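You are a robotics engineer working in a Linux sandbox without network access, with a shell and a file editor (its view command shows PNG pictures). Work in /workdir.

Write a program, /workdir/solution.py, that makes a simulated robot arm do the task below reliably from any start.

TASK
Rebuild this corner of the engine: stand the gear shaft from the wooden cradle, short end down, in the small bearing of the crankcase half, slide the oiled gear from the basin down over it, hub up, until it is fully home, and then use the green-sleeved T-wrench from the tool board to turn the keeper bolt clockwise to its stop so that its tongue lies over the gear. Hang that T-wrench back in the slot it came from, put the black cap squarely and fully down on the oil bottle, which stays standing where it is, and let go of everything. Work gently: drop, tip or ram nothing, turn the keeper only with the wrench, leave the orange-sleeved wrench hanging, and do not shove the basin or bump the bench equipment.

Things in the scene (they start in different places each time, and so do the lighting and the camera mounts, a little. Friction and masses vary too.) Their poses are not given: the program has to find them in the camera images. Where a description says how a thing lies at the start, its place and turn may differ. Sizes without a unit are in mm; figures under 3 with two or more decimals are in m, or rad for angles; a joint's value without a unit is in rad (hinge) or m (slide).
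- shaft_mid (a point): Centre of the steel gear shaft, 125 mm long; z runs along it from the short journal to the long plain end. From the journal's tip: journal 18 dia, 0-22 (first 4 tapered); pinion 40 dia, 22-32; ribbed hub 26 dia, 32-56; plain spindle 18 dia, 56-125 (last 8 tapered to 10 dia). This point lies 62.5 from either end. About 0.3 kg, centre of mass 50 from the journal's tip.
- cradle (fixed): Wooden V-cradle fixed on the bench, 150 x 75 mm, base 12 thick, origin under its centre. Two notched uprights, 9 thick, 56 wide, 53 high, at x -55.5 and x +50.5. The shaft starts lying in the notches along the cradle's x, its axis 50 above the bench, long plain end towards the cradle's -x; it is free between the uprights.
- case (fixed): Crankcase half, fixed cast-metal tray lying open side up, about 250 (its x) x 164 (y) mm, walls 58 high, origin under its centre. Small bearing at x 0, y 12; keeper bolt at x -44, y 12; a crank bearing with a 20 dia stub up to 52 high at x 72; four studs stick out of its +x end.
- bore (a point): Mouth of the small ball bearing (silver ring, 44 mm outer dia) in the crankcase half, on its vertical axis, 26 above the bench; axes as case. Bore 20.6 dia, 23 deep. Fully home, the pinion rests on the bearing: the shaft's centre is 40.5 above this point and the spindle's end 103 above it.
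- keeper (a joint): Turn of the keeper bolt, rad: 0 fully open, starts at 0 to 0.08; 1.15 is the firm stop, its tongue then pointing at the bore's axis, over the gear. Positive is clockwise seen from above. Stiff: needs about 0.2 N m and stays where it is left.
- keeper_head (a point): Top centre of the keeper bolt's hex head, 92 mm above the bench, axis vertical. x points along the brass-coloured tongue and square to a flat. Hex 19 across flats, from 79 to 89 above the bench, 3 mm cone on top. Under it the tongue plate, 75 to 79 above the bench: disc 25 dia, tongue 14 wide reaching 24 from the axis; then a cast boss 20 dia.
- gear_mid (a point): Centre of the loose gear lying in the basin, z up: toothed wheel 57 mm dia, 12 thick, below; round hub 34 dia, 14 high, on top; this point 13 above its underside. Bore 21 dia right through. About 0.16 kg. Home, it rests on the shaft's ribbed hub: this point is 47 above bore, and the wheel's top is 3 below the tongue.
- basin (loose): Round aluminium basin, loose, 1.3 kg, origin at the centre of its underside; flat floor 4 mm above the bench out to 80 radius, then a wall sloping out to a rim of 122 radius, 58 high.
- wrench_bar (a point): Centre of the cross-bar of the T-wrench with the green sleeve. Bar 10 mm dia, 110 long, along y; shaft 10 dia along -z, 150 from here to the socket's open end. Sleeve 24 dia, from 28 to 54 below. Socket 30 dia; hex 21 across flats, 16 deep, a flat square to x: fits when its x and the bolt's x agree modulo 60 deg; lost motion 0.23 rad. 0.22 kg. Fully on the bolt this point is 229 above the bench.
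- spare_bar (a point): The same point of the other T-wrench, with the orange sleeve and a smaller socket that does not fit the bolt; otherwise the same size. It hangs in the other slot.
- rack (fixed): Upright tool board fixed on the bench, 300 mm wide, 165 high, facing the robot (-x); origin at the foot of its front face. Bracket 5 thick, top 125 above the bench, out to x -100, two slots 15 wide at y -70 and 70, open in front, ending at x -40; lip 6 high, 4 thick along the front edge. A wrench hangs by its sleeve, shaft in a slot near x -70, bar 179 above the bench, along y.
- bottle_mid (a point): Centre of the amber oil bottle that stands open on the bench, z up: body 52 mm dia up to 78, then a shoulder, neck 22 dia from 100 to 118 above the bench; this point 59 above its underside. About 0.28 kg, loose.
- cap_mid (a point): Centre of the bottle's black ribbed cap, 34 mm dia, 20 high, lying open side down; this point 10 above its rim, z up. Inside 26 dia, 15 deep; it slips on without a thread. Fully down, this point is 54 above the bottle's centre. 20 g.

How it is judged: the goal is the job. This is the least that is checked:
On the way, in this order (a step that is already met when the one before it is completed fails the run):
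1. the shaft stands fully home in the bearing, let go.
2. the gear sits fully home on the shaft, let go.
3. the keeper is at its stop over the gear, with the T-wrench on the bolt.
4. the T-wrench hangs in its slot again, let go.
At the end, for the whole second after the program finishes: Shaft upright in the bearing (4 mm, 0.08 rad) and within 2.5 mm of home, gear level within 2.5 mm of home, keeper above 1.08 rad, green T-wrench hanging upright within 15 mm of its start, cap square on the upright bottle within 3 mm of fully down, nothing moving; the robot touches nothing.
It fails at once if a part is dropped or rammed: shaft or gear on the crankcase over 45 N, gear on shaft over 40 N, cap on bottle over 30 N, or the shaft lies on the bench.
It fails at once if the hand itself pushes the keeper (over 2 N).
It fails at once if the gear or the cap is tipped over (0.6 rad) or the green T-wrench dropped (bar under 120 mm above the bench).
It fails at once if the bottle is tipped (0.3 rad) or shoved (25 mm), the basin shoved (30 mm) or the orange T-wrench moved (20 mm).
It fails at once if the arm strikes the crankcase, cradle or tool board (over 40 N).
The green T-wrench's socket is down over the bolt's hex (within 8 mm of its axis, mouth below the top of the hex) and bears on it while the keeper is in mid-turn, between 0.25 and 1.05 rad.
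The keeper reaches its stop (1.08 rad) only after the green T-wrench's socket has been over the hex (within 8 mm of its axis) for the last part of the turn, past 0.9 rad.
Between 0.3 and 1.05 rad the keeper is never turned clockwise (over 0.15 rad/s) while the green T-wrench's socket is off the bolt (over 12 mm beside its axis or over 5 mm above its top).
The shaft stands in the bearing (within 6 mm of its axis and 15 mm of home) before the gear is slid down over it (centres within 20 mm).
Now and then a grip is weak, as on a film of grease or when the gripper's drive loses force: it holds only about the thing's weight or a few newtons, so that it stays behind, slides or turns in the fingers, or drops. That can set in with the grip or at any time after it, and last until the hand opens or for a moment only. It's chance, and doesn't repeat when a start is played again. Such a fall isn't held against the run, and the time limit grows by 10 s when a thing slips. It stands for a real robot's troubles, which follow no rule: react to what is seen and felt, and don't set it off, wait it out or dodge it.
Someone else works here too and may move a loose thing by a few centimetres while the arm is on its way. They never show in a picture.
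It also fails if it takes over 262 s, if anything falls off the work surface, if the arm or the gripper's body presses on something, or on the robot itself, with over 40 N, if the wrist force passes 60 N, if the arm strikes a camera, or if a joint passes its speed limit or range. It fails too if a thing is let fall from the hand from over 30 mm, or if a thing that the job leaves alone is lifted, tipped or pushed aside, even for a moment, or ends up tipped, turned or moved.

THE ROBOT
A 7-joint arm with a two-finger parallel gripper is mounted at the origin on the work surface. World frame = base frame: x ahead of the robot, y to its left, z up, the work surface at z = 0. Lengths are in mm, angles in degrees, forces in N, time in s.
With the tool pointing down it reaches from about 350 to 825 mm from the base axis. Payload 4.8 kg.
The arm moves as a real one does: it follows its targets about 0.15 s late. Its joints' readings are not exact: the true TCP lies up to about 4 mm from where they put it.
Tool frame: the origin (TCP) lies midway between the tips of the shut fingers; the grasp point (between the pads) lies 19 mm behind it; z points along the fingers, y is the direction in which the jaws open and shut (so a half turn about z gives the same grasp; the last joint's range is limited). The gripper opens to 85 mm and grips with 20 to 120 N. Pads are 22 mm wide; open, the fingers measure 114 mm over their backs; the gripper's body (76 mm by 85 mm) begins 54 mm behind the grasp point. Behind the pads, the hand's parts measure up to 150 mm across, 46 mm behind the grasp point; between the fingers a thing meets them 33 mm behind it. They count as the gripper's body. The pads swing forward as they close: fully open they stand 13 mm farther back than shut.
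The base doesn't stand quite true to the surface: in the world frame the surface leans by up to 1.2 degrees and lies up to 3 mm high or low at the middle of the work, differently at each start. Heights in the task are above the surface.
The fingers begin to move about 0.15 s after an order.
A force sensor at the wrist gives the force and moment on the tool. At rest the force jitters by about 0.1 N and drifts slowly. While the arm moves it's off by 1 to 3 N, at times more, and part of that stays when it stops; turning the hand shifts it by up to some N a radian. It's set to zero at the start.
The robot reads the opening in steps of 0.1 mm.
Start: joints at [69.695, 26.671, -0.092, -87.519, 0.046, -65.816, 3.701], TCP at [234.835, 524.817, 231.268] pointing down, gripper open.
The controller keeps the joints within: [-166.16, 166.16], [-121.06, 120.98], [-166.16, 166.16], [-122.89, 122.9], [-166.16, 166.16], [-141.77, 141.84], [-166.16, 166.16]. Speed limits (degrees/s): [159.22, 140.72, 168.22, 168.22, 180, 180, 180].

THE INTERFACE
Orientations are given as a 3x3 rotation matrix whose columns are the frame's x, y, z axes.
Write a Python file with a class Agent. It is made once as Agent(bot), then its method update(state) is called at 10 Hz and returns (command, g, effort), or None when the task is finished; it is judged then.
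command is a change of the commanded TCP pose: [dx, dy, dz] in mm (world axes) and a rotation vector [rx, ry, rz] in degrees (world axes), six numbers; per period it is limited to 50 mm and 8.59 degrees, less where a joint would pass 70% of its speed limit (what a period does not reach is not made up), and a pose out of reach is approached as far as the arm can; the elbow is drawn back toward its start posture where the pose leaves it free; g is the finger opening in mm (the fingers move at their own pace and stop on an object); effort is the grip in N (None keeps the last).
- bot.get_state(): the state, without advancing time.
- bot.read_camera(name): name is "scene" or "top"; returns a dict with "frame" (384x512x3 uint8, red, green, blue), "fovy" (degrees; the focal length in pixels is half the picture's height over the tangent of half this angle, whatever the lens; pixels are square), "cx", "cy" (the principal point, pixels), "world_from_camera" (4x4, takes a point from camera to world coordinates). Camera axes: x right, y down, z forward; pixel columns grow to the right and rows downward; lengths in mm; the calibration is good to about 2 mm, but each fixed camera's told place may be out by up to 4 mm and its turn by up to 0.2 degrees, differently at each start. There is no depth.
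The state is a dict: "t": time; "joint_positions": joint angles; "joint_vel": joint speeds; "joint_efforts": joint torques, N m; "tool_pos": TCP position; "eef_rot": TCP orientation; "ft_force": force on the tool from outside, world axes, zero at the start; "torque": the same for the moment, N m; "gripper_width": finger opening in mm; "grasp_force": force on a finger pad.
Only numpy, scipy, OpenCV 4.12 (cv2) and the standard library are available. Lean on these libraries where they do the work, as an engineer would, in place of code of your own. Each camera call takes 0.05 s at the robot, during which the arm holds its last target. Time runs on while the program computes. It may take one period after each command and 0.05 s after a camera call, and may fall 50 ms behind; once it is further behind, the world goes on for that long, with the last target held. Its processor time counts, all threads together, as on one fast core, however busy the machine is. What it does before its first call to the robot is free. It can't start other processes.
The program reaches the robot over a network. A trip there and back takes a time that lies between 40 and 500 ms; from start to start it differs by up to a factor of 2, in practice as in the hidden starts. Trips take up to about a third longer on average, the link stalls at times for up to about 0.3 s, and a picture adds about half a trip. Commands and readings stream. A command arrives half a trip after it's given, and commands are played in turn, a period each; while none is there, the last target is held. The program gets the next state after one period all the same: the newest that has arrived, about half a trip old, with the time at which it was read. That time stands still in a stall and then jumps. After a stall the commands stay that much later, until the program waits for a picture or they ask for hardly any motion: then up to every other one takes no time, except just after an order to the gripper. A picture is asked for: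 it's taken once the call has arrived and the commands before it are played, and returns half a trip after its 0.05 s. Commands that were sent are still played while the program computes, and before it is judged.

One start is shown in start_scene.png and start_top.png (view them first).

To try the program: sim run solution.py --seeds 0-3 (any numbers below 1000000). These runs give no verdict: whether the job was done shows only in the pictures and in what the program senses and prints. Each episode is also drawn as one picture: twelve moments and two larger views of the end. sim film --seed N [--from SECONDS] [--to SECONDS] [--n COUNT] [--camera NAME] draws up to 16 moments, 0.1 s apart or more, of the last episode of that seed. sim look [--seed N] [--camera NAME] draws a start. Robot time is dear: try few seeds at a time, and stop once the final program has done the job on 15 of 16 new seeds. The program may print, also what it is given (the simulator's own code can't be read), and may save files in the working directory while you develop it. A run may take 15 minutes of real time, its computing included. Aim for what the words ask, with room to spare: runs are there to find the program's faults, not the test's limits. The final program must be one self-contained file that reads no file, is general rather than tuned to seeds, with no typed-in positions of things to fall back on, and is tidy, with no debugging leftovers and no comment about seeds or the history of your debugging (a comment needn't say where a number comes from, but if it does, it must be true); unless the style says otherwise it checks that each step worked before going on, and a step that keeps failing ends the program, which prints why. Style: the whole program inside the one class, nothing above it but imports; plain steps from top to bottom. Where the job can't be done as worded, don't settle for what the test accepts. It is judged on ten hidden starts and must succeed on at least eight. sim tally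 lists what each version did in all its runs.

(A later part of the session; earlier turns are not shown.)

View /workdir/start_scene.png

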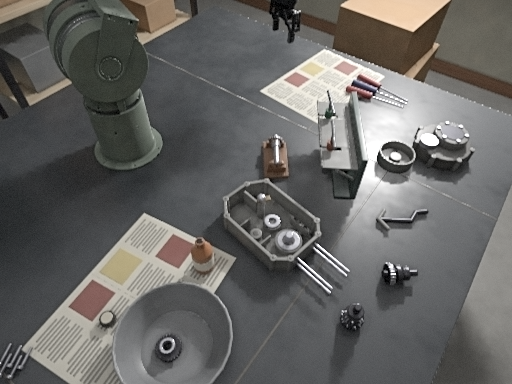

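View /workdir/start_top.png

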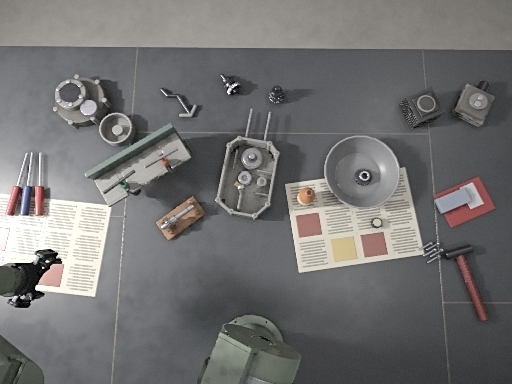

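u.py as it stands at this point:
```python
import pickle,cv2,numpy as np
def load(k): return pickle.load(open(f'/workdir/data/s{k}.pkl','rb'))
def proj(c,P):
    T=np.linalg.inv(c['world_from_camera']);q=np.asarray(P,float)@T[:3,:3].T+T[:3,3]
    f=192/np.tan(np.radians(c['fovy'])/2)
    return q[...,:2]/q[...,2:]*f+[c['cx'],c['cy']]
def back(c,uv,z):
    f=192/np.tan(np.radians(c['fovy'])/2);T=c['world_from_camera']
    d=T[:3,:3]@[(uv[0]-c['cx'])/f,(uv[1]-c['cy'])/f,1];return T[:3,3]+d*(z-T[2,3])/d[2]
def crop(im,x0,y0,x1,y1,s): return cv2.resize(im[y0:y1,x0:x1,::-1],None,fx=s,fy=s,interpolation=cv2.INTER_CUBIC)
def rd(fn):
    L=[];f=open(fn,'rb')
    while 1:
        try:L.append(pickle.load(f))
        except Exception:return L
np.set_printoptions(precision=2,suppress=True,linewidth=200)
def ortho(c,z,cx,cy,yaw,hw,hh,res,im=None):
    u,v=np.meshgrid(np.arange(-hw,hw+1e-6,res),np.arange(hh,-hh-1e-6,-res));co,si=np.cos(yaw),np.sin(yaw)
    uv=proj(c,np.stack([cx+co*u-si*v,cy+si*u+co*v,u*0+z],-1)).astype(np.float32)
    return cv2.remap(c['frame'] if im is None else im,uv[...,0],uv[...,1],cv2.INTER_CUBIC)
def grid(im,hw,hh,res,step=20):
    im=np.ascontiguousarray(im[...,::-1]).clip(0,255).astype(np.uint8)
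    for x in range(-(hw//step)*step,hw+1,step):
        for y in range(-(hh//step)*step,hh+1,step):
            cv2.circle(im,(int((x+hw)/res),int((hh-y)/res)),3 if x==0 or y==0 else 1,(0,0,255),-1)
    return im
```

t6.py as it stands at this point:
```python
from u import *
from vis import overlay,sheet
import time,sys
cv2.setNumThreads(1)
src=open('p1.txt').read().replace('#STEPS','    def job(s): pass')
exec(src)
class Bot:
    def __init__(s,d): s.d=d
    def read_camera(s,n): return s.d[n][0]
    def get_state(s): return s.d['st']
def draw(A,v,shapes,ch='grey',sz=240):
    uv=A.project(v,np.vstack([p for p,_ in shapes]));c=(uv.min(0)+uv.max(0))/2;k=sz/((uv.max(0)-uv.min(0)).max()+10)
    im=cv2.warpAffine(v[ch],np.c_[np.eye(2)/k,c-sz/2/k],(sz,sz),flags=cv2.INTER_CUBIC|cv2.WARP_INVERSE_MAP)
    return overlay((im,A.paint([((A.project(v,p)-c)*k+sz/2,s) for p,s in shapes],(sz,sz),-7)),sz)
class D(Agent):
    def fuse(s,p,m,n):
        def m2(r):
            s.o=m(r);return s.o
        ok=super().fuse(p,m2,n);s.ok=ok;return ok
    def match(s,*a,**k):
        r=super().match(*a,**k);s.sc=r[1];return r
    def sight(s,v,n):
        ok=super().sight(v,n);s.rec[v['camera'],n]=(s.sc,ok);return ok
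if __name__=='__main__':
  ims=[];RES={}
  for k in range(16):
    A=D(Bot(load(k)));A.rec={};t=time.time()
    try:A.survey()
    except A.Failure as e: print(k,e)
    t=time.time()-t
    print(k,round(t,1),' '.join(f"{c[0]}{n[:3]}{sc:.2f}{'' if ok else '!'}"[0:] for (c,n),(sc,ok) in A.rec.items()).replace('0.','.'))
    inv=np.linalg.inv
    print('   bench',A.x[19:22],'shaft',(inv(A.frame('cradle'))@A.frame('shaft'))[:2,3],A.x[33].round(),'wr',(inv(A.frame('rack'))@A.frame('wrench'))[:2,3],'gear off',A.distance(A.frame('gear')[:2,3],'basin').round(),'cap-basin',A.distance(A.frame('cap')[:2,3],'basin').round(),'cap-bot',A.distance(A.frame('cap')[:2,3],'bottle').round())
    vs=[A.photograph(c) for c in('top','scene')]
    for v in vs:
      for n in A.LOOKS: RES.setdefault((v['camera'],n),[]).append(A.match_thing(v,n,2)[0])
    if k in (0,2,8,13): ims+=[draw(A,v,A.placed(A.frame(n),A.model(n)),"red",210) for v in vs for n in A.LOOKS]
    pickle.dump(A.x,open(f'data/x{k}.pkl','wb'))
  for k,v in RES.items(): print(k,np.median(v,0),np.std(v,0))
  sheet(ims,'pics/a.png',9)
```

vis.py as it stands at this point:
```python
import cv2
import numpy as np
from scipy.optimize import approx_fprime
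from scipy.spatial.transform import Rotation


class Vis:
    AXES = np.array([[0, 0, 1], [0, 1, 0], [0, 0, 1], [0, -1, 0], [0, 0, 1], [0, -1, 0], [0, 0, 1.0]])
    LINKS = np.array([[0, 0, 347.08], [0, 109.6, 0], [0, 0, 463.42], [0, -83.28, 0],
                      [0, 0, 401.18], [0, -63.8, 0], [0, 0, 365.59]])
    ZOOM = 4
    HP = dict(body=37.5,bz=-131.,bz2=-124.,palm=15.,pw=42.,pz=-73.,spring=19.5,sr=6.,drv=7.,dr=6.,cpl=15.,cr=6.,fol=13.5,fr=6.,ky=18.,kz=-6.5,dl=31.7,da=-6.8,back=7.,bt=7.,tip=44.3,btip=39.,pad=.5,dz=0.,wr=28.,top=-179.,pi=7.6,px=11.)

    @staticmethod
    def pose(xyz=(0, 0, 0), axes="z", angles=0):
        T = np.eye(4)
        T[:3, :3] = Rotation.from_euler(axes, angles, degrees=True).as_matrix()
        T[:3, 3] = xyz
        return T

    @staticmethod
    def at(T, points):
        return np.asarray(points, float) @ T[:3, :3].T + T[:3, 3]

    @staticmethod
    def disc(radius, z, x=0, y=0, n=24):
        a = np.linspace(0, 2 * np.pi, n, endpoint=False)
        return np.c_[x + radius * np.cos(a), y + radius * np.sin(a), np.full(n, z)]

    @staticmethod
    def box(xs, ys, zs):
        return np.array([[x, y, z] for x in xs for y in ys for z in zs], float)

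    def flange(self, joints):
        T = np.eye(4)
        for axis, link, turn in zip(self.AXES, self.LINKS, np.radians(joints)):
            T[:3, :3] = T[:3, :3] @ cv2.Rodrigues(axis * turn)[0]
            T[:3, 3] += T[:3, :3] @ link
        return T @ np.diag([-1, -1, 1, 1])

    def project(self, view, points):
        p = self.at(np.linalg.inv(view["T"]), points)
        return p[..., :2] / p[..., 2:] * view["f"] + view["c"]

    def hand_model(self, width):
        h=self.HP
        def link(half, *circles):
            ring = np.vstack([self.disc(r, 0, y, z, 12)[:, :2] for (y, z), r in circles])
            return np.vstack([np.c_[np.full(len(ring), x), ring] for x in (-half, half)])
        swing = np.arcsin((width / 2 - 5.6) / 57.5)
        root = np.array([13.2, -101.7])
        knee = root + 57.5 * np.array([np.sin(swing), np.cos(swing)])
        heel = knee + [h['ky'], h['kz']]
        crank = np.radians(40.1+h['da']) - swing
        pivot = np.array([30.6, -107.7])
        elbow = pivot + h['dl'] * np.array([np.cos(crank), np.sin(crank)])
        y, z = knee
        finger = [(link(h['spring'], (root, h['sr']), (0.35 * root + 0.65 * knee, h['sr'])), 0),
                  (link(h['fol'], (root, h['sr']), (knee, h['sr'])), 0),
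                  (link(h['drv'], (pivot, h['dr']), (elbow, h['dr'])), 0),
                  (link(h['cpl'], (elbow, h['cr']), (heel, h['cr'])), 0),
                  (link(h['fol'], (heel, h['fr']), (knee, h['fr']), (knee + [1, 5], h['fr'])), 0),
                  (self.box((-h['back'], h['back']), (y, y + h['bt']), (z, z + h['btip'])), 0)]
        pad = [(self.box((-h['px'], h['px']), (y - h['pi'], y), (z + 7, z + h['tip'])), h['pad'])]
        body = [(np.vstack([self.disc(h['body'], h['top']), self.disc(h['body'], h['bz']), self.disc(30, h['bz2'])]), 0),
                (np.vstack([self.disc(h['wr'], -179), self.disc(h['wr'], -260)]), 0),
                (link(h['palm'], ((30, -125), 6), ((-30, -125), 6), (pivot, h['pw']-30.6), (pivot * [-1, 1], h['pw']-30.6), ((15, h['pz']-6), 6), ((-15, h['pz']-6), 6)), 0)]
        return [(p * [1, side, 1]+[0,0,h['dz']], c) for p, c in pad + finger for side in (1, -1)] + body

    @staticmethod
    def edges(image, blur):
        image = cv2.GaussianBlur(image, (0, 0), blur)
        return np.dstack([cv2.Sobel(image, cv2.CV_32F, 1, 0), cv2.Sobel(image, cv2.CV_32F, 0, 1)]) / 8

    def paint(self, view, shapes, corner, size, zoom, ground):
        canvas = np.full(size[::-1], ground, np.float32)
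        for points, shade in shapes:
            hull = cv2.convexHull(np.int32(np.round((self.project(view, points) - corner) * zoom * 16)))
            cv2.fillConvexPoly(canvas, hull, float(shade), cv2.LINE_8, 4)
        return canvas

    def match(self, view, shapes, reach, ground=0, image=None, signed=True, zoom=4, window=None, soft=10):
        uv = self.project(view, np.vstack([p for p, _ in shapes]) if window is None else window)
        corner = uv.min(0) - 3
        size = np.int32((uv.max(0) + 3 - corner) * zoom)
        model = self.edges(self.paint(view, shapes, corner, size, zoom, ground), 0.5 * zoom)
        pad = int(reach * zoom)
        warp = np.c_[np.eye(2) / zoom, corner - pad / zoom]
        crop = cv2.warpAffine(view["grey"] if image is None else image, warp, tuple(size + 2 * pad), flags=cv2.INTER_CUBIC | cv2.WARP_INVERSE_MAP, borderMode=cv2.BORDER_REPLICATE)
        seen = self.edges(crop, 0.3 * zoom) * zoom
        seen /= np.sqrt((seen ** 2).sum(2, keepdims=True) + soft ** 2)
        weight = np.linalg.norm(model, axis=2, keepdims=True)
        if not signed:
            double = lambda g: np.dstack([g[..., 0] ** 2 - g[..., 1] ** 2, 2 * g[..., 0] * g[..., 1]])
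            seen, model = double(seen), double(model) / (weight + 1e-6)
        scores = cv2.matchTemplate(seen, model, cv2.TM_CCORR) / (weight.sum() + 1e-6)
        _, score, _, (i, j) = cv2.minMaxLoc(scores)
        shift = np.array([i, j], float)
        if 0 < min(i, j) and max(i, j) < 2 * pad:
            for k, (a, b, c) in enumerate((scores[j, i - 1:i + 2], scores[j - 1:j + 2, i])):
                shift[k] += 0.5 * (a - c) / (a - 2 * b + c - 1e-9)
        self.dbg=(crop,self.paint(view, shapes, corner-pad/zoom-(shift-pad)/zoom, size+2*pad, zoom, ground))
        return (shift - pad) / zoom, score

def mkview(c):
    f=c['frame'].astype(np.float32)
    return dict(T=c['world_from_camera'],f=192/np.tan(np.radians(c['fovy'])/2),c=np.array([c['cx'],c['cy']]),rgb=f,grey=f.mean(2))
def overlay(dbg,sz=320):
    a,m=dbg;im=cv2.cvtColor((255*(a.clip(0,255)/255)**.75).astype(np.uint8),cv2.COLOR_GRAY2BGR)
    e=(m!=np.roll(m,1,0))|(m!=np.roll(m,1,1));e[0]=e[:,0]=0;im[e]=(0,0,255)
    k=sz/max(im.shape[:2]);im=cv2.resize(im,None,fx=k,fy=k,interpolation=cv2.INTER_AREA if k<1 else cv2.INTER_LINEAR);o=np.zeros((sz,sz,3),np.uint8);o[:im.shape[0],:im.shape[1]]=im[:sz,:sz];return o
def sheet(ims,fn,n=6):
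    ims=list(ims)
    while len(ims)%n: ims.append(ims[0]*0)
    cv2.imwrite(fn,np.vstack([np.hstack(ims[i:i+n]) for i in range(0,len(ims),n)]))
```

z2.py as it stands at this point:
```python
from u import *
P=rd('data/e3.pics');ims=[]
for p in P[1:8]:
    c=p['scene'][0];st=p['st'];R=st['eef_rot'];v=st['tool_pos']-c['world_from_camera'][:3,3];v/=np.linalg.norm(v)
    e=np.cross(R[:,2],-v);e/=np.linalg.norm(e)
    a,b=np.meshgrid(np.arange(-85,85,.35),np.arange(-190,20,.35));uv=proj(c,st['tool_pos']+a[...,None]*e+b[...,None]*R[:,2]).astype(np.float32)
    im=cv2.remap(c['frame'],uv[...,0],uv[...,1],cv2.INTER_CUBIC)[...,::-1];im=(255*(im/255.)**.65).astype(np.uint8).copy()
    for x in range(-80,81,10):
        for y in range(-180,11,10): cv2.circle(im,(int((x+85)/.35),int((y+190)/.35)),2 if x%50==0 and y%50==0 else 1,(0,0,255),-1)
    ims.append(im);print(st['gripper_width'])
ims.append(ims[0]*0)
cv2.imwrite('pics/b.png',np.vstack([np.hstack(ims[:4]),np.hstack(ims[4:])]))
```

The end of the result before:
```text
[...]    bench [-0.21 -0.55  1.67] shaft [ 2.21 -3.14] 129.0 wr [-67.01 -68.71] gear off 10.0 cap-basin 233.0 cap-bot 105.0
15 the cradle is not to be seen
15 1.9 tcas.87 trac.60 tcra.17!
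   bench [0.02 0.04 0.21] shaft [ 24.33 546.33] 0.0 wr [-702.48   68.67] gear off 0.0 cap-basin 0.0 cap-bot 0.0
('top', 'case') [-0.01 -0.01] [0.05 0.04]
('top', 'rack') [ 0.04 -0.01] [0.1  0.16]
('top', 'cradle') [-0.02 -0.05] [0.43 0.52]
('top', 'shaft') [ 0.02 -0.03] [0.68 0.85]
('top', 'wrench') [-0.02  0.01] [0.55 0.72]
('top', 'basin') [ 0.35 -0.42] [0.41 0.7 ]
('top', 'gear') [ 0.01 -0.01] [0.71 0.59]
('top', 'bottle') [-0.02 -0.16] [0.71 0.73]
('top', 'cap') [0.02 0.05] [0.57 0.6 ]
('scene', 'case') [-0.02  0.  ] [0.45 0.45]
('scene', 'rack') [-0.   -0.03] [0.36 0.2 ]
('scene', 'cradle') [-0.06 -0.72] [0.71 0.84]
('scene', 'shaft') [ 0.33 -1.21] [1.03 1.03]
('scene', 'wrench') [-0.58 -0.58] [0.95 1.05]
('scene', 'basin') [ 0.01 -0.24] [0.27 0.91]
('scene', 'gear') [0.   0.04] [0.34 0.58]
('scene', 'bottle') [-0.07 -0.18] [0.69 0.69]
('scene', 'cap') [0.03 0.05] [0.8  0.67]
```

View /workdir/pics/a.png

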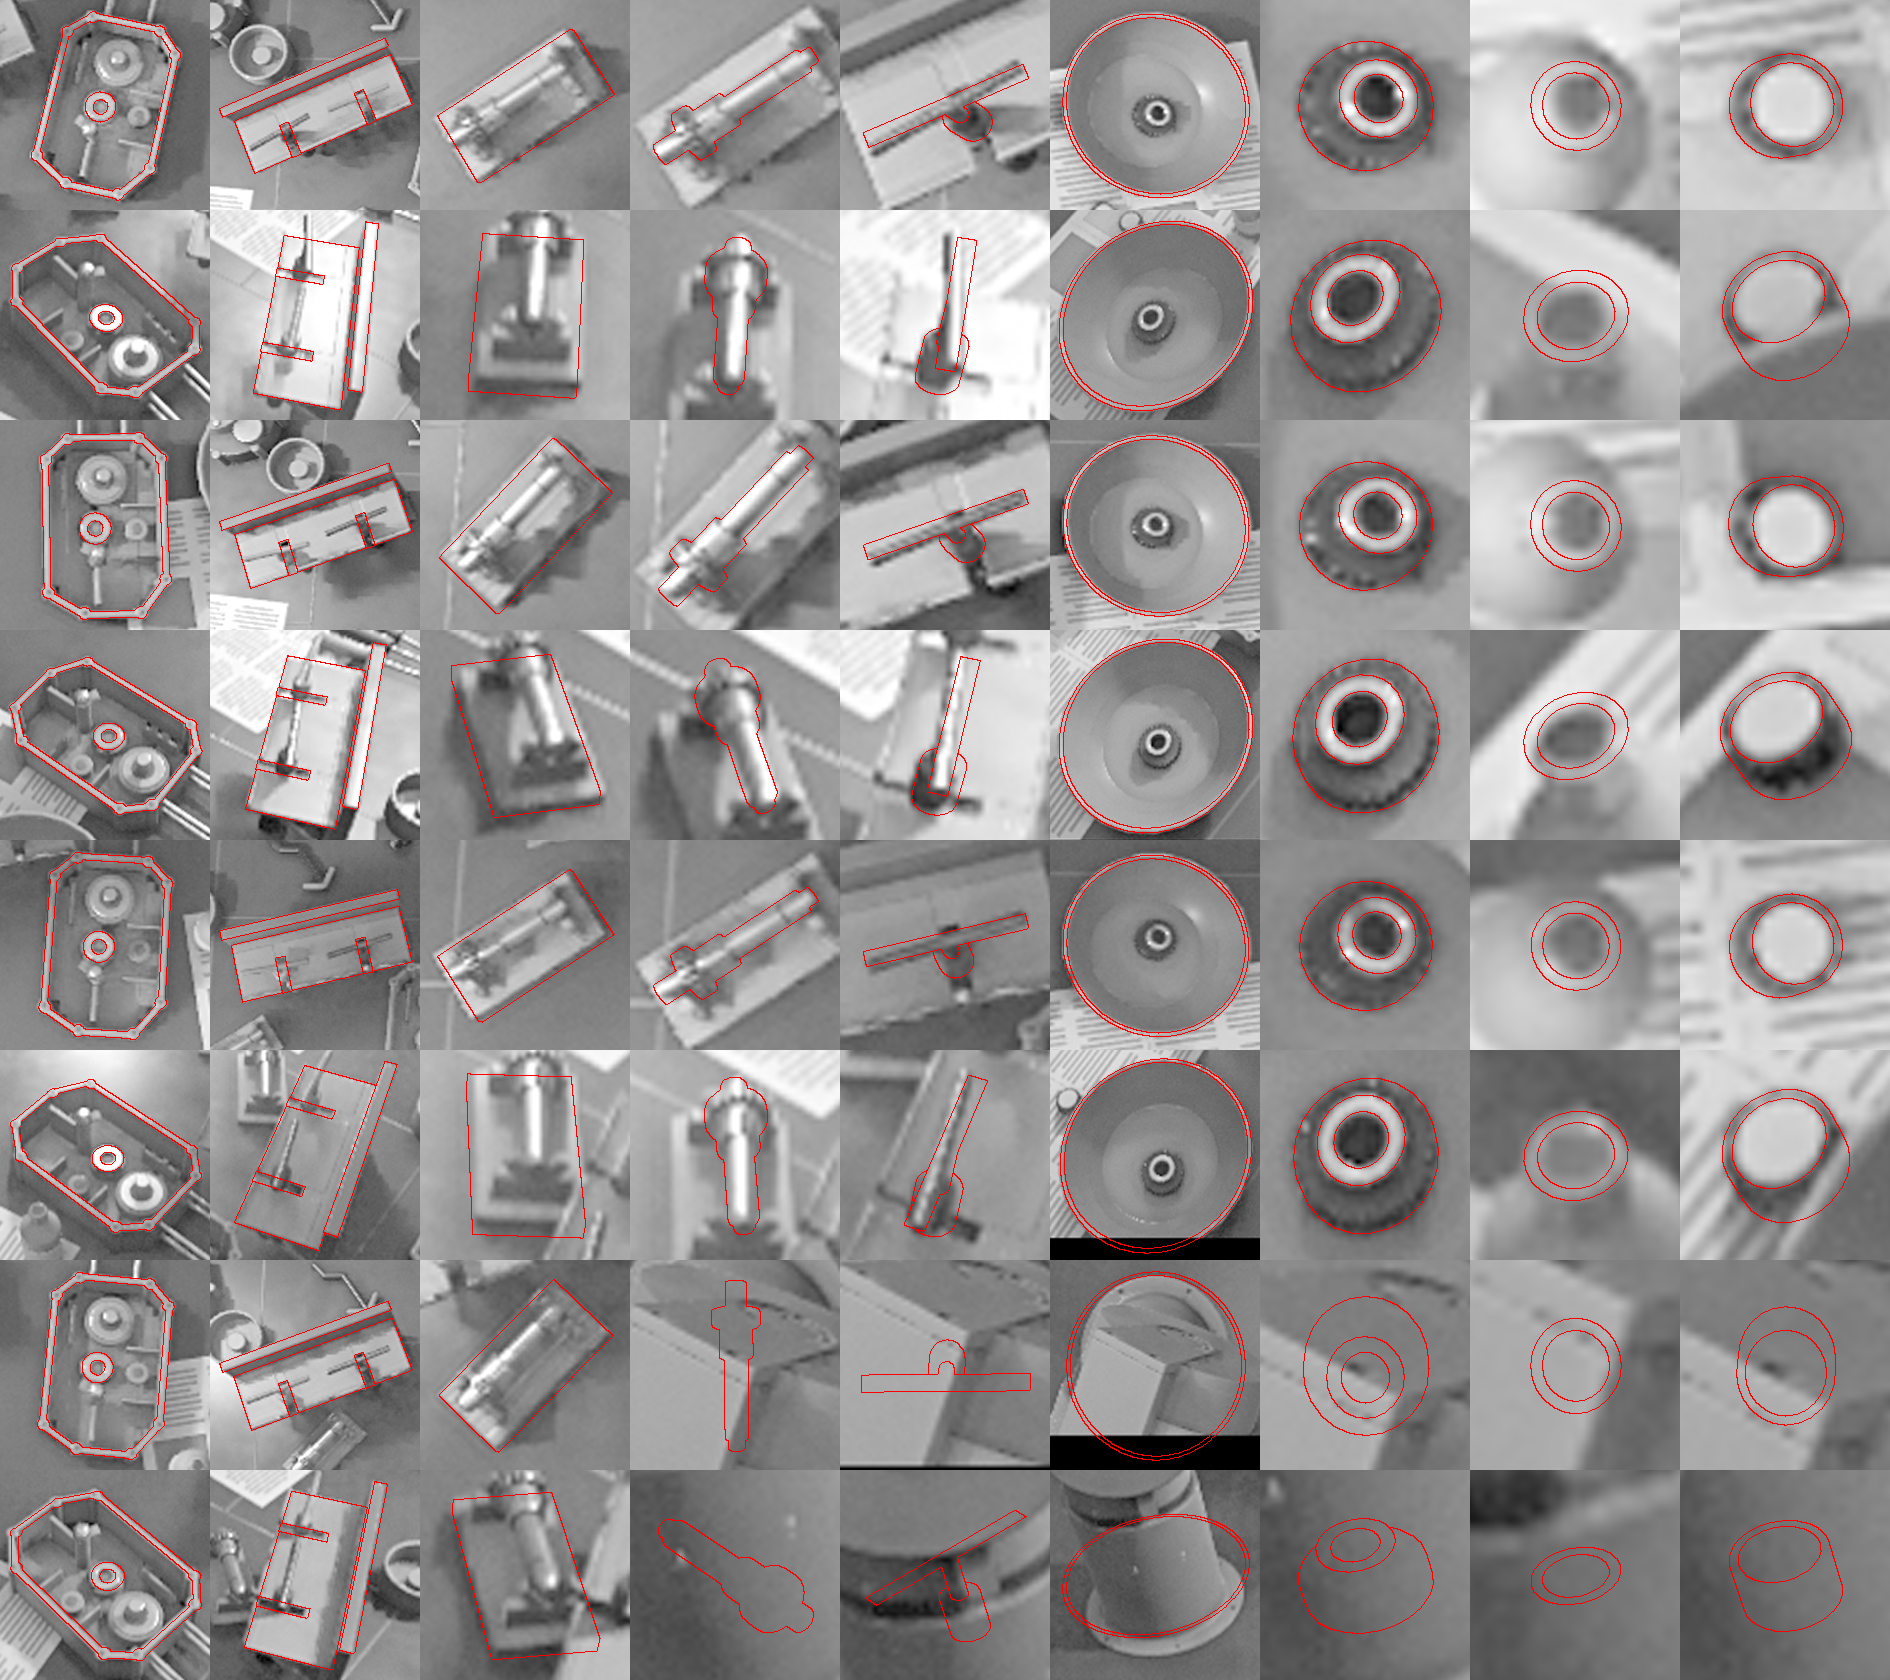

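```bash
cd /workdir; cat > t7.py <<'E'
from u import *
from scipy.optimize import least_squares
from scipy.ndimage import shift,gaussian_filter as gf
# red square of the newspaper: luma against chroma
for n,P in (('top',(340,-330,0)),('scene',(340,-330,0))):
  for k in (0,4,8,9,12):
    d=load(k);c=d[n][0];f=np.mean([x['frame'] for x in d[n]],0);y=f@[.299,.587,.114];cr=f[...,0]-y
    t=d['top'][0];ft=t['frame'].astype(float);m=((ft[...,0]-ft[...,1]>35)&(abs(ft[...,1]-ft[...,2])<15)).astype(np.uint8);m[:,:355]=0;m[:,400:]=0
    ys,xs=np.nonzero(m);u,v=proj(c,back(t,(xs.mean(),ys.mean()),0)).round().astype(int);r=16 if n=='top' else 24
    Y=y[v-r:v+r,u-r:u+r];C=cr[v-r:v+r,u-r:u+r]
    def res(p): return (shift(gf(Y,abs(p[2])),p[1::-1],mode='nearest')*p[3]+p[4]-C)[2:-2,2:-2].ravel()
    print(n,k,least_squares(res,[0,0,1,-.4,80],loss='soft_l1').x)
E
python3 t7.py
```

```text
top 0 [-0.26  0.32  2.27 -0.38 79.85]
top 4 [ 0.   -0.07  2.01 -0.34 71.62]
top 8 [-0.87 -1.23  2.21 -0.28 57.3 ]
top 9 [-0.22 -0.1   2.28 -0.37 80.7 ]
top 12 [-0.25 -0.23  2.18 -0.35 78.71]
scene 0 [   2.33  -12.01   21.2     1.12 -139.35]
scene 4 [-6.29 -8.84 75.87 -0.35 48.82]
scene 8 [ 1.39 -0.15  2.11 -0.25 48.87]
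scene 9 [ 0.27 -0.18  2.37 -0.36 77.43]
scene 12 [ 0.23 -0.2   2.11 -0.31 67.63]
```

```bash
cd /workdir; python3 - <<'E'
s=open('p1.txt').read()
a=s.index('    # Per thing: picture');b=s.index('    def __init__')
s=s[:a]+'''    # Per thing: landmark, least match score that counts as seen, error of a sighting in pixels.
    LOOKS = {"case": ((0, 12, 45), 0.4, 0.15), "rack": ((-40, 0, 140), 0.3, 0.3),
             "cradle": ((0, 0, 12), 0.25, 0.3), "shaft": ((0, 0, 50), 0.15, 0.5),
             "wrench": ((0, 0, 160), 0.15, 0.3), "basin": ((0, 0, 58), 0.3, 1.0),
             "gear": ((0, 0, 30), 0.5, 0.15), "bottle": ((0, 0, 105), 0.25, 0.2), "cap": ((0, 0, 20), 0.5, 0.15)}

'''+s[b:]
a=s.index('    def search(');b=s.index('    # ------------------------------------------------------------------ the filter')
s=s[:a]+'''    def search(self, top, name, headings=(0,), allowed=None):
        """Look for a thing over the whole reach of the arm, in the top picture rectified to a plan."""
        channel, signed, shapes = self.model(name)[0]
        cell, height = 3.0, np.vstack([points for points, _ in shapes])[:, 2].mean()
        plan = np.stack(np.meshgrid(np.arange(100, 950, cell), np.arange(-650, 650, cell)), -1)
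        pixels = self.project(top, self.at(self.bench(), np.insert(plan, 2, height, axis=-1))).astype(np.float32)
        seen = self.seen_edges(cv2.remap(top[channel], pixels, None, cv2.INTER_CUBIC, borderMode=cv2.BORDER_REPLICATE), 1, signed)
        half = int(max(np.linalg.norm(points[:, :2], axis=1).max() for points, _ in shapes) / cell) + 4
        scores = []
        for heading in headings:
            outlines = [((self.at(self.pose(angles=heading), points)[:, :2] / cell + half + 0.5) * 3 - 0.5, shade) for points, shade in shapes]
            painting = cv2.resize(self.paint(outlines, (6 * half + 3,) * 2, 0), (2 * half + 1,) * 2, interpolation=cv2.INTER_AREA)
            drawn = self.drawn_edges(painting, 1, signed)
            scores.append(sum(cv2.filter2D(seen[..., k], -1, drawn[..., k], borderType=cv2.BORDER_CONSTANT) for k in (0, 1)))
        best = np.max(scores, 0) * (1 if allowed is None else allowed(plan))

        # Small round things have look-alikes, so several peaks get a closer look.
        fits = {}
        for _ in range(1 if allowed is None else 5):
            i, j = cv2.minMaxLoc(best)[3]
            place = (*plan[j, i], headings[np.argmax([score[j, i] for score in scores])])
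            self.reset(name, place)
            fits[place] = self.match_thing(top, name, 3)[1]
            cv2.circle(best, (i, j), 8, -1, -1)
        self.reset(name, max(fits, key=fits.get))
        if len(headings) > 1:
            self.align(top, name, headings[1] - headings[0])
        if not self.sight(top, name):
            raise self.Failure(f"the {name} is not to be seen")

    def align(self, view, name, span):
        """Turn a thing's estimate to the heading that fits the picture best."""
        def misfit(heading):
            self.x[self.SLOT[name]][2] = heading
            return -self.match_thing(view, name, 3, zoom=3)[1]
        bounds = self.x[self.SLOT[name]][2] + np.array([-span, span])
        misfit(minimize_scalar(misfit, bounds=bounds, method="bounded", options={"xatol": 0.2}).x)

'''+s[b:]
s=s.replace("_, _, landmark, least = self.LOOKS[name]","landmark, least, noise = self.LOOKS[name]")
a=s.index('        noise = {"case"');b=s.index('\n',a);s=s[:a]+s[b+1:]
s=s.replace("self.match(view, shapes, reach, ground=1, window=window)",'self.match(view, [("grey", True, shapes)], reach, window=window)')
s=s.replace('''        grey = (red + green + blue) / 3''','''        grey = 0.299 * red + 0.587 * green + 0.114 * blue''').replace('"red": red, "amber": 60','"amber": 120').replace('"green": 150','"green": 200')
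a=s.index('    def match_thing(');b=s.index('        _, score, _, (i, j) = cv2.minMaxLoc(scores)\n        peak')
s=s[:a]+'''    def match_thing(self, view, name, reach, pose=None, zoom=4):
        pose = self.frame(name) if pose is None else pose
        layers = [(channel, signed, self.placed(pose, shapes)) for channel, signed, shapes in self.model(name)]
        hand = self.placed(self.hand(view["joints"]), self.hand_model(view["width"]))
        return self.match(view, layers, reach, cover=hand, zoom=zoom)

    def match(self, view, layers, reach, window=None, cover=(), zoom=4):
        """Slide a painted model over the picture: the best shift in pixels, and its score (at most 1)."""
        if window is None:
            window = np.vstack([points for _, _, shapes in layers for points, _ in shapes])
        extent = self.project(view, window)
        corner = extent.min(0) - 3
        size = np.int32((extent.max(0) + 3 - corner) * zoom)
        margin = int(reach * zoom)
        hidden = [((self.project(view, points) - corner) * zoom + margin, 0) for points, _ in cover]
        visible = cv2.erode(self.paint(hidden, size + 2 * margin, 1), None, iterations=zoom)[..., None]
        scores = 0
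        for channel, signed, shapes in layers:
            outlines = [((self.project(view, points) - corner) * zoom, shade) for points, shade in shapes]
            drawn = self.drawn_edges(self.paint(outlines, size, 0), zoom, signed)
            crop = cv2.warpAffine(view[channel], np.c_[np.eye(2), corner * zoom - margin] / zoom, tuple(size + 2 * margin),
                                  flags=cv2.INTER_CUBIC | cv2.WARP_INVERSE_MAP, borderMode=cv2.BORDER_REPLICATE)
            scores += cv2.matchTemplate(self.seen_edges(crop, zoom, signed) * visible, drawn, cv2.TM_CCORR) / len(layers)
'''+s[b:]
a=s.index('    def model(');b=s.index('    def shaft_model')
s=s[:a]+'''    def model(self, name):
        """A thing's looks, in layers: picture channel, whether light and dark can be trusted, and
        convex shapes with shades, painted in order on a ground of shade 0."""
        disc, box, drum = self.disc, self.box, self.drum
        if name == "case":
            corners = [disc(4, 58, *corner) for corner in self.CASE_RIM]
            walls = [(np.vstack([corners[k - 1], corners[k]]), 1) for k in range(8)]
            bosses = [(disc(7.5, 58, *corner), 1) for corner in self.CASE_RIM * 0.985]
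            return [("grey", True, [(disc(22, 26, 0, 12), 2), (disc(10.3, 26, 0, 12), 0)] + walls + bosses)]
        if name == "rack":
            slots = [(box((-101, -40), (y - 7.5, y + 7.5), [125]), 0) for y in (-70, 70)]
            return [("grey", False, [(box((-100, 0), (-146, 146), [125]), 1), *slots, (box((0, 15), (-150, 150), [165]), 2)])]
        if name == "cradle":
            base = [(box((-75, 75), (-37.5, 37.5), [12]), 1)]
            return [("amber", True, base), ("grey", False, base)]
        if name == "shaft":
            lying = self.placed(self.pose((62.5, 0, 50), "y", -90), self.shaft_model())
            return [("amber", True, lying), ("grey", False, lying)]
        if name == "wrench":
            sleeve, steel = drum(12, 125, 151), [drum(5, 151, 179), box((-5, 5), (-55, 55), [179])]
            return [("green", True, [(sleeve, 1)] + [(part, 0) for part in steel]),
                    ("grey", False, [(part, 1) for part in [sleeve] + steel])]
        if name == "basin":
            return [("grey", True, [(disc(123, 58, n=48), 1), (disc(118, 58, n=48), 0)])]
        if name == "gear":
            return [("grey", True, [(drum(28, 4, 16), -0.5), (disc(17, 30), 1), (disc(10.5, 30), -1)])]
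        if name == "bottle":
            shoulder, neck = np.vstack([drum(26, 58, 78), disc(11, 100)]), drum(11, 100, 118)
            body = [(np.vstack([shoulder, disc(26, 0)]), 1), (neck, 1)]
            return [("amber", True, [(shoulder, 1)]), ("grey", False, body),
                    ("grey", True, [(disc(11.5, 118), 0.5), (disc(8.5, 118), -1)])]
        return [("grey", True, [(drum(17, 0, 20), -0.5), (disc(14, 20), 1)])]

'''+s[b:]
s=s.replace("return [(self.drum(radius, low, high), 1) for","return [(self.drum(radius, low, high), -1) for")
a=s.index('        finger = [(self.box((-8');b=s.index('    # ------------------------------------------------------------------ geometry')
t=s[a:b].replace("43.4)), 0.5)","43.4)), -0.5)").replace(", 0),",", -1),").replace(", 0)]",", -1)]")
s=s[:a]+t+s[b:]
open('p1.txt','w').write(s)
E
sed -i 's/A.placed(A.frame(n),A.model(n)),"red",210/A.placed(A.frame(n),A.model(n)[-1 if n!="bottle" else 1][2]),"grey",210/' t6.py
cat >> t6.py <<'E'
  ims=[]
  for k in range(16):
    A=D(Bot(load(k)));A.x=pickle.load(open(f'data/x{k}.pkl','rb'));v=A.photograph('top')
    F=A.frame('cradle')
    if (F[:3,0]@A.frame('shaft')[:3,0])<0:F=F@A.pose(angles=180)
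    a,b=np.meshgrid(np.arange(-80,80,.34),np.arange(-30,30,.34));uv=A.project(v,A.at(F,np.stack([a,b,a*0+50],-1))).astype(np.float32)
    im=cv2.remap(load(k)['top'][0]['frame'][...,::-1],uv,None,cv2.INTER_CUBIC).copy()
    for x in (-62.5,6.5,30.5,40.5,62.5): cv2.line(im,(int((x+80)/.34),0),(int((x+80)/.34),176),(255,0,0))
    for y in (-9,9): cv2.line(im,(0,int((y+30)/.34)),(100,int((y+30)/.34)),(255,0,0))
    ims.append(im)
  sheet(ims,'pics/b.png',4)
E
python3 t6.py
```

View /workdir/pics/b.png

```text
0 3.2 tcas.84 trac.75 tcra.45 tbas.67 tgea.85 tbot.51 tcap.84 tsha.43 twre.37 scas.88 sgea.88 sbas.58 sbot.46 scap.58 scra.33 srac.66
   bench [ 0.56 -0.18  2.49] shaft [ 2.69 -0.65] 126.0 wr [-67.21  68.03] gear off 14.0 cap-basin 158.0 cap-bot 180.0
1 3.3 tcas.79 trac.67 tcra.48 tbas.83 tgea.88 tbot.53 tcap.82 tsha.48 twre.35 scas.78 sgea.87 sbas.73 sbot.53 scap.88 scra.43! srac.59
   bench [ 0.11  1.07 -0.7 ] shaft [-0.78 -4.67] 103.0 wr [-74.89  69.63] gear off 14.0 cap-basin 201.0 cap-bot 165.0
2 3.5 tcas.80 trac.68 tcra.44 tbas.74 tgea.85 tbot.56 tcap.89 tsha.40 twre.40 scas.82 sgea.87 sbas.71 sbot.48 scap.82 scra.36! srac.62
   bench [ 0.4  -0.73  0.63] shaft [-0.12  0.86] 140.0 wr [-67.63 -69.91] gear off 10.0 cap-basin 279.0 cap-bot 113.0
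3 2.9 tcas.83 trac.70 tcra.48 tbas.70 tgea.87 tbot.46 tcap.80 tsha.44 twre.40 scas.88 sgea.87 sbas.30! sbot.52 scap.84 scra.42 srac.56
   bench [0.29 0.4  1.94] shaft [-0.32 -0.51] 124.0 wr [-68.91  70.62] gear off 23.0 cap-basin 218.0 cap-bot 122.0
4 3.2 tcas.79 trac.76 tcra.43 tbas.72 tgea.85 tbot.47 tcap.78 tsha.42 twre.46 scas.86 sgea.83 sbas.65 sbot.39 scap.83 scra.37 srac.62
   bench [ 0.39 -0.24  1.56] shaft [2.54 0.34] 129.0 wr [-71.47  67.84] gear off 17.0 cap-basin 212.0 cap-bot 251.0
5 3.1 tcas.84 trac.64 tcra.40 tbas.68 tgea.86 tbot.47 tcap.84 tsha.42 twre.34 scas.81 sgea.88 sbas.39 sbot.49 scap.62 scra.33! srac.65
   bench [0.97 0.24 0.51] shaft [ 2.74 -0.06] 108.0 wr [-67.09 -69.73] gear off 6.0 cap-basin 155.0 cap-bot 220.0
6 3.4 tcas.85 trac.73 tcra.51 tbas.76 tgea.87 tbot.51 tcap.75 tsha.40 twre.33 scas.86 sgea.88 sbas.57 sbot.38 scap.83 scra.25! srac.62
   bench [ 0.84 -0.29  1.37] shaft [-0.2  -0.15] 135.0 wr [-73.06 -70.41] gear off 21.0 cap-basin 201.0 cap-bot 165.0
7 3.3 tcas.81 trac.72 tcra.48 tbas.73 tgea.90 tbot.56 tcap.75 tsha.45 twre.45 scas.91 sgea.88 sbas.59 sbot.47 scap.82 scra.32 srac.61
   bench [-0.09  0.55  0.07] shaft [ 2.76 -0.29] 104.0 wr [-69.87  68.49] gear off 8.0 cap-basin 200.0 cap-bot 84.0
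8 4.6 tcas.86 trac.63 tcra.44 tbas.64 tgea.90 tbot.52 tcap.80 tsha.38 twre.35 scas.83 sgea.90 sbas.42 sbot.37 scap.66 scra.32! srac.47
   bench [0.28 0.55 1.45] shaft [-0.31 -0.39] 124.0 wr [-70.68 -70.54] gear off 20.0 cap-basin 158.0 cap-bot 213.0
9 4.4 tcas.84 trac.62 tcra.43 tbas.82 tgea.89 tbot.52 tcap.85 tsha.45 twre.43 scas.90 sgea.91 sbas.75 sbot.46 scap.85 scra.33 srac.64
   bench [-0.03  0.48  1.16] shaft [ 0.48 -0.4 ] 94.0 wr [-69.27  70.81] gear off 11.0 cap-basin 293.0 cap-bot 147.0
10 4.4 tcas.84 trac.69 tcra.45 tbas.78 tgea.87 tbot.51 tcap.78 tsha.40 twre.43 scas.88 sgea.87 sbas.68 sbot.43 scap.72 scra.33 srac.66
   bench [0.27 0.52 1.72] shaft [ 2.63 -0.81] 116.0 wr [-70.69 -71.81] gear off 17.0 cap-basin 169.0 cap-bot 74.0
11 4.4 tcas.80 trac.67 tcra.44 tbas.71 tgea.88 tbot.51 tcap.87 tsha.46 twre.40 scas.87 sgea.88 sbas.42 sbot.51 scap.87 scra.41 srac.56
   bench [-0.45 -0.25  1.33] shaft [2.67 0.32] 131.0 wr [-74.1  -70.98] gear off 5.0 cap-basin 237.0 cap-bot 92.0
12 4.4 tcas.88 trac.65 tcra.41 tbas.80 tgea.88 tbot.53 tcap.66 tsha.54 twre.38 scas.82 sgea.90 sbas.78 sbot.52 scap.78 scra.32 srac.60
   bench [-0.38 -0.7   0.24] shaft [ 1.19 -0.56] 132.0 wr [-70.2   70.58] gear off 14.0 cap-basin 292.0 cap-bot 100.0
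13 4.3 tcas.83 trac.58 tcra.42 tbas.77 tgea.90 tbot.54 tcap.74 tsha.42 twre.37 scas.88 sgea.92 sbas.45 sbot.51 scap.83 scra.26! srac.68
   bench [0.08 0.52 1.13] shaft [ 0.95 -0.36] 137.0 wr [-69.35 -70.12] gear off 15.0 cap-basin 176.0 cap-bot 99.0
14 4.5 tcas.84 trac.62 tcra.42 tbas.68 tgea.89 tbot.47 tcap.80 tsha.40 twre.32 scas.86 sgea.88 sbas.45 sbot.45 scap.87 scra.30 srac.68
   bench [-0.31 -0.65  1.34] shaft [ 1.73 -0.44] 129.0 wr [-74.67 -70.43] gear off 10.0 cap-basin 233.0 cap-bot 105.0
15 4.3 tcas.87 trac.60 tcra.41 tbas.87 tgea.90 tbot.49 tcap.72 tsha.37 twre.41 scas.86 sgea.90 sbas.78 sbot.49 scap.84 scra.42 srac.67
   bench [0.78 0.06 0.41] shaft [ 3.49 -0.1 ] 122.0 wr [-70.82 -70.18] gear off 10.0 cap-basin 202.0 cap-bot 73.0
('top', 'case') [-0.03 -0.06] [0.06 0.07]
('top', 'rack') [0.12 0.02] [0.09 0.14]
('top', 'cradle') [-0.05  0.02] [0.15 0.12]
('top', 'shaft') [-0.02 -0.04] [0.05 0.08]
('top', 'wrench') [ 0.03 -0.01] [0.07 0.05]
('top', 'basin') [ 0.27 -0.34] [0.15 0.11]
('top', 'gear') [-0.05  0.05] [0.06 0.07]
('top', 'bottle') [ 0.06 -0.2 ] [0.08 0.12]
('top', 'cap') [-0.    0.09] [0.06 0.07]
('scene', 'case') [-0.01 -0.03] [0.05 0.05]
('scene', 'rack') [0.05 0.02] [0.08 0.15]
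('scene', 'cradle') [-0.    0.31] [0.3  1.06]
('scene', 'shaft') [ 0.   -1.64] [0.58 0.46]
('scene', 'wrench') [-0.05 -0.55] [0.66 0.69]
('scene', 'basin') [ 0.03 -0.27] [0.09 0.3 ]
('scene', 'gear') [-0.    0.04] [0.05 0.06]
('scene', 'bottle') [-0.1  -0.17] [0.09 0.08]
('scene', 'cap') [0.05 0.03] [0.04 0.07]
```

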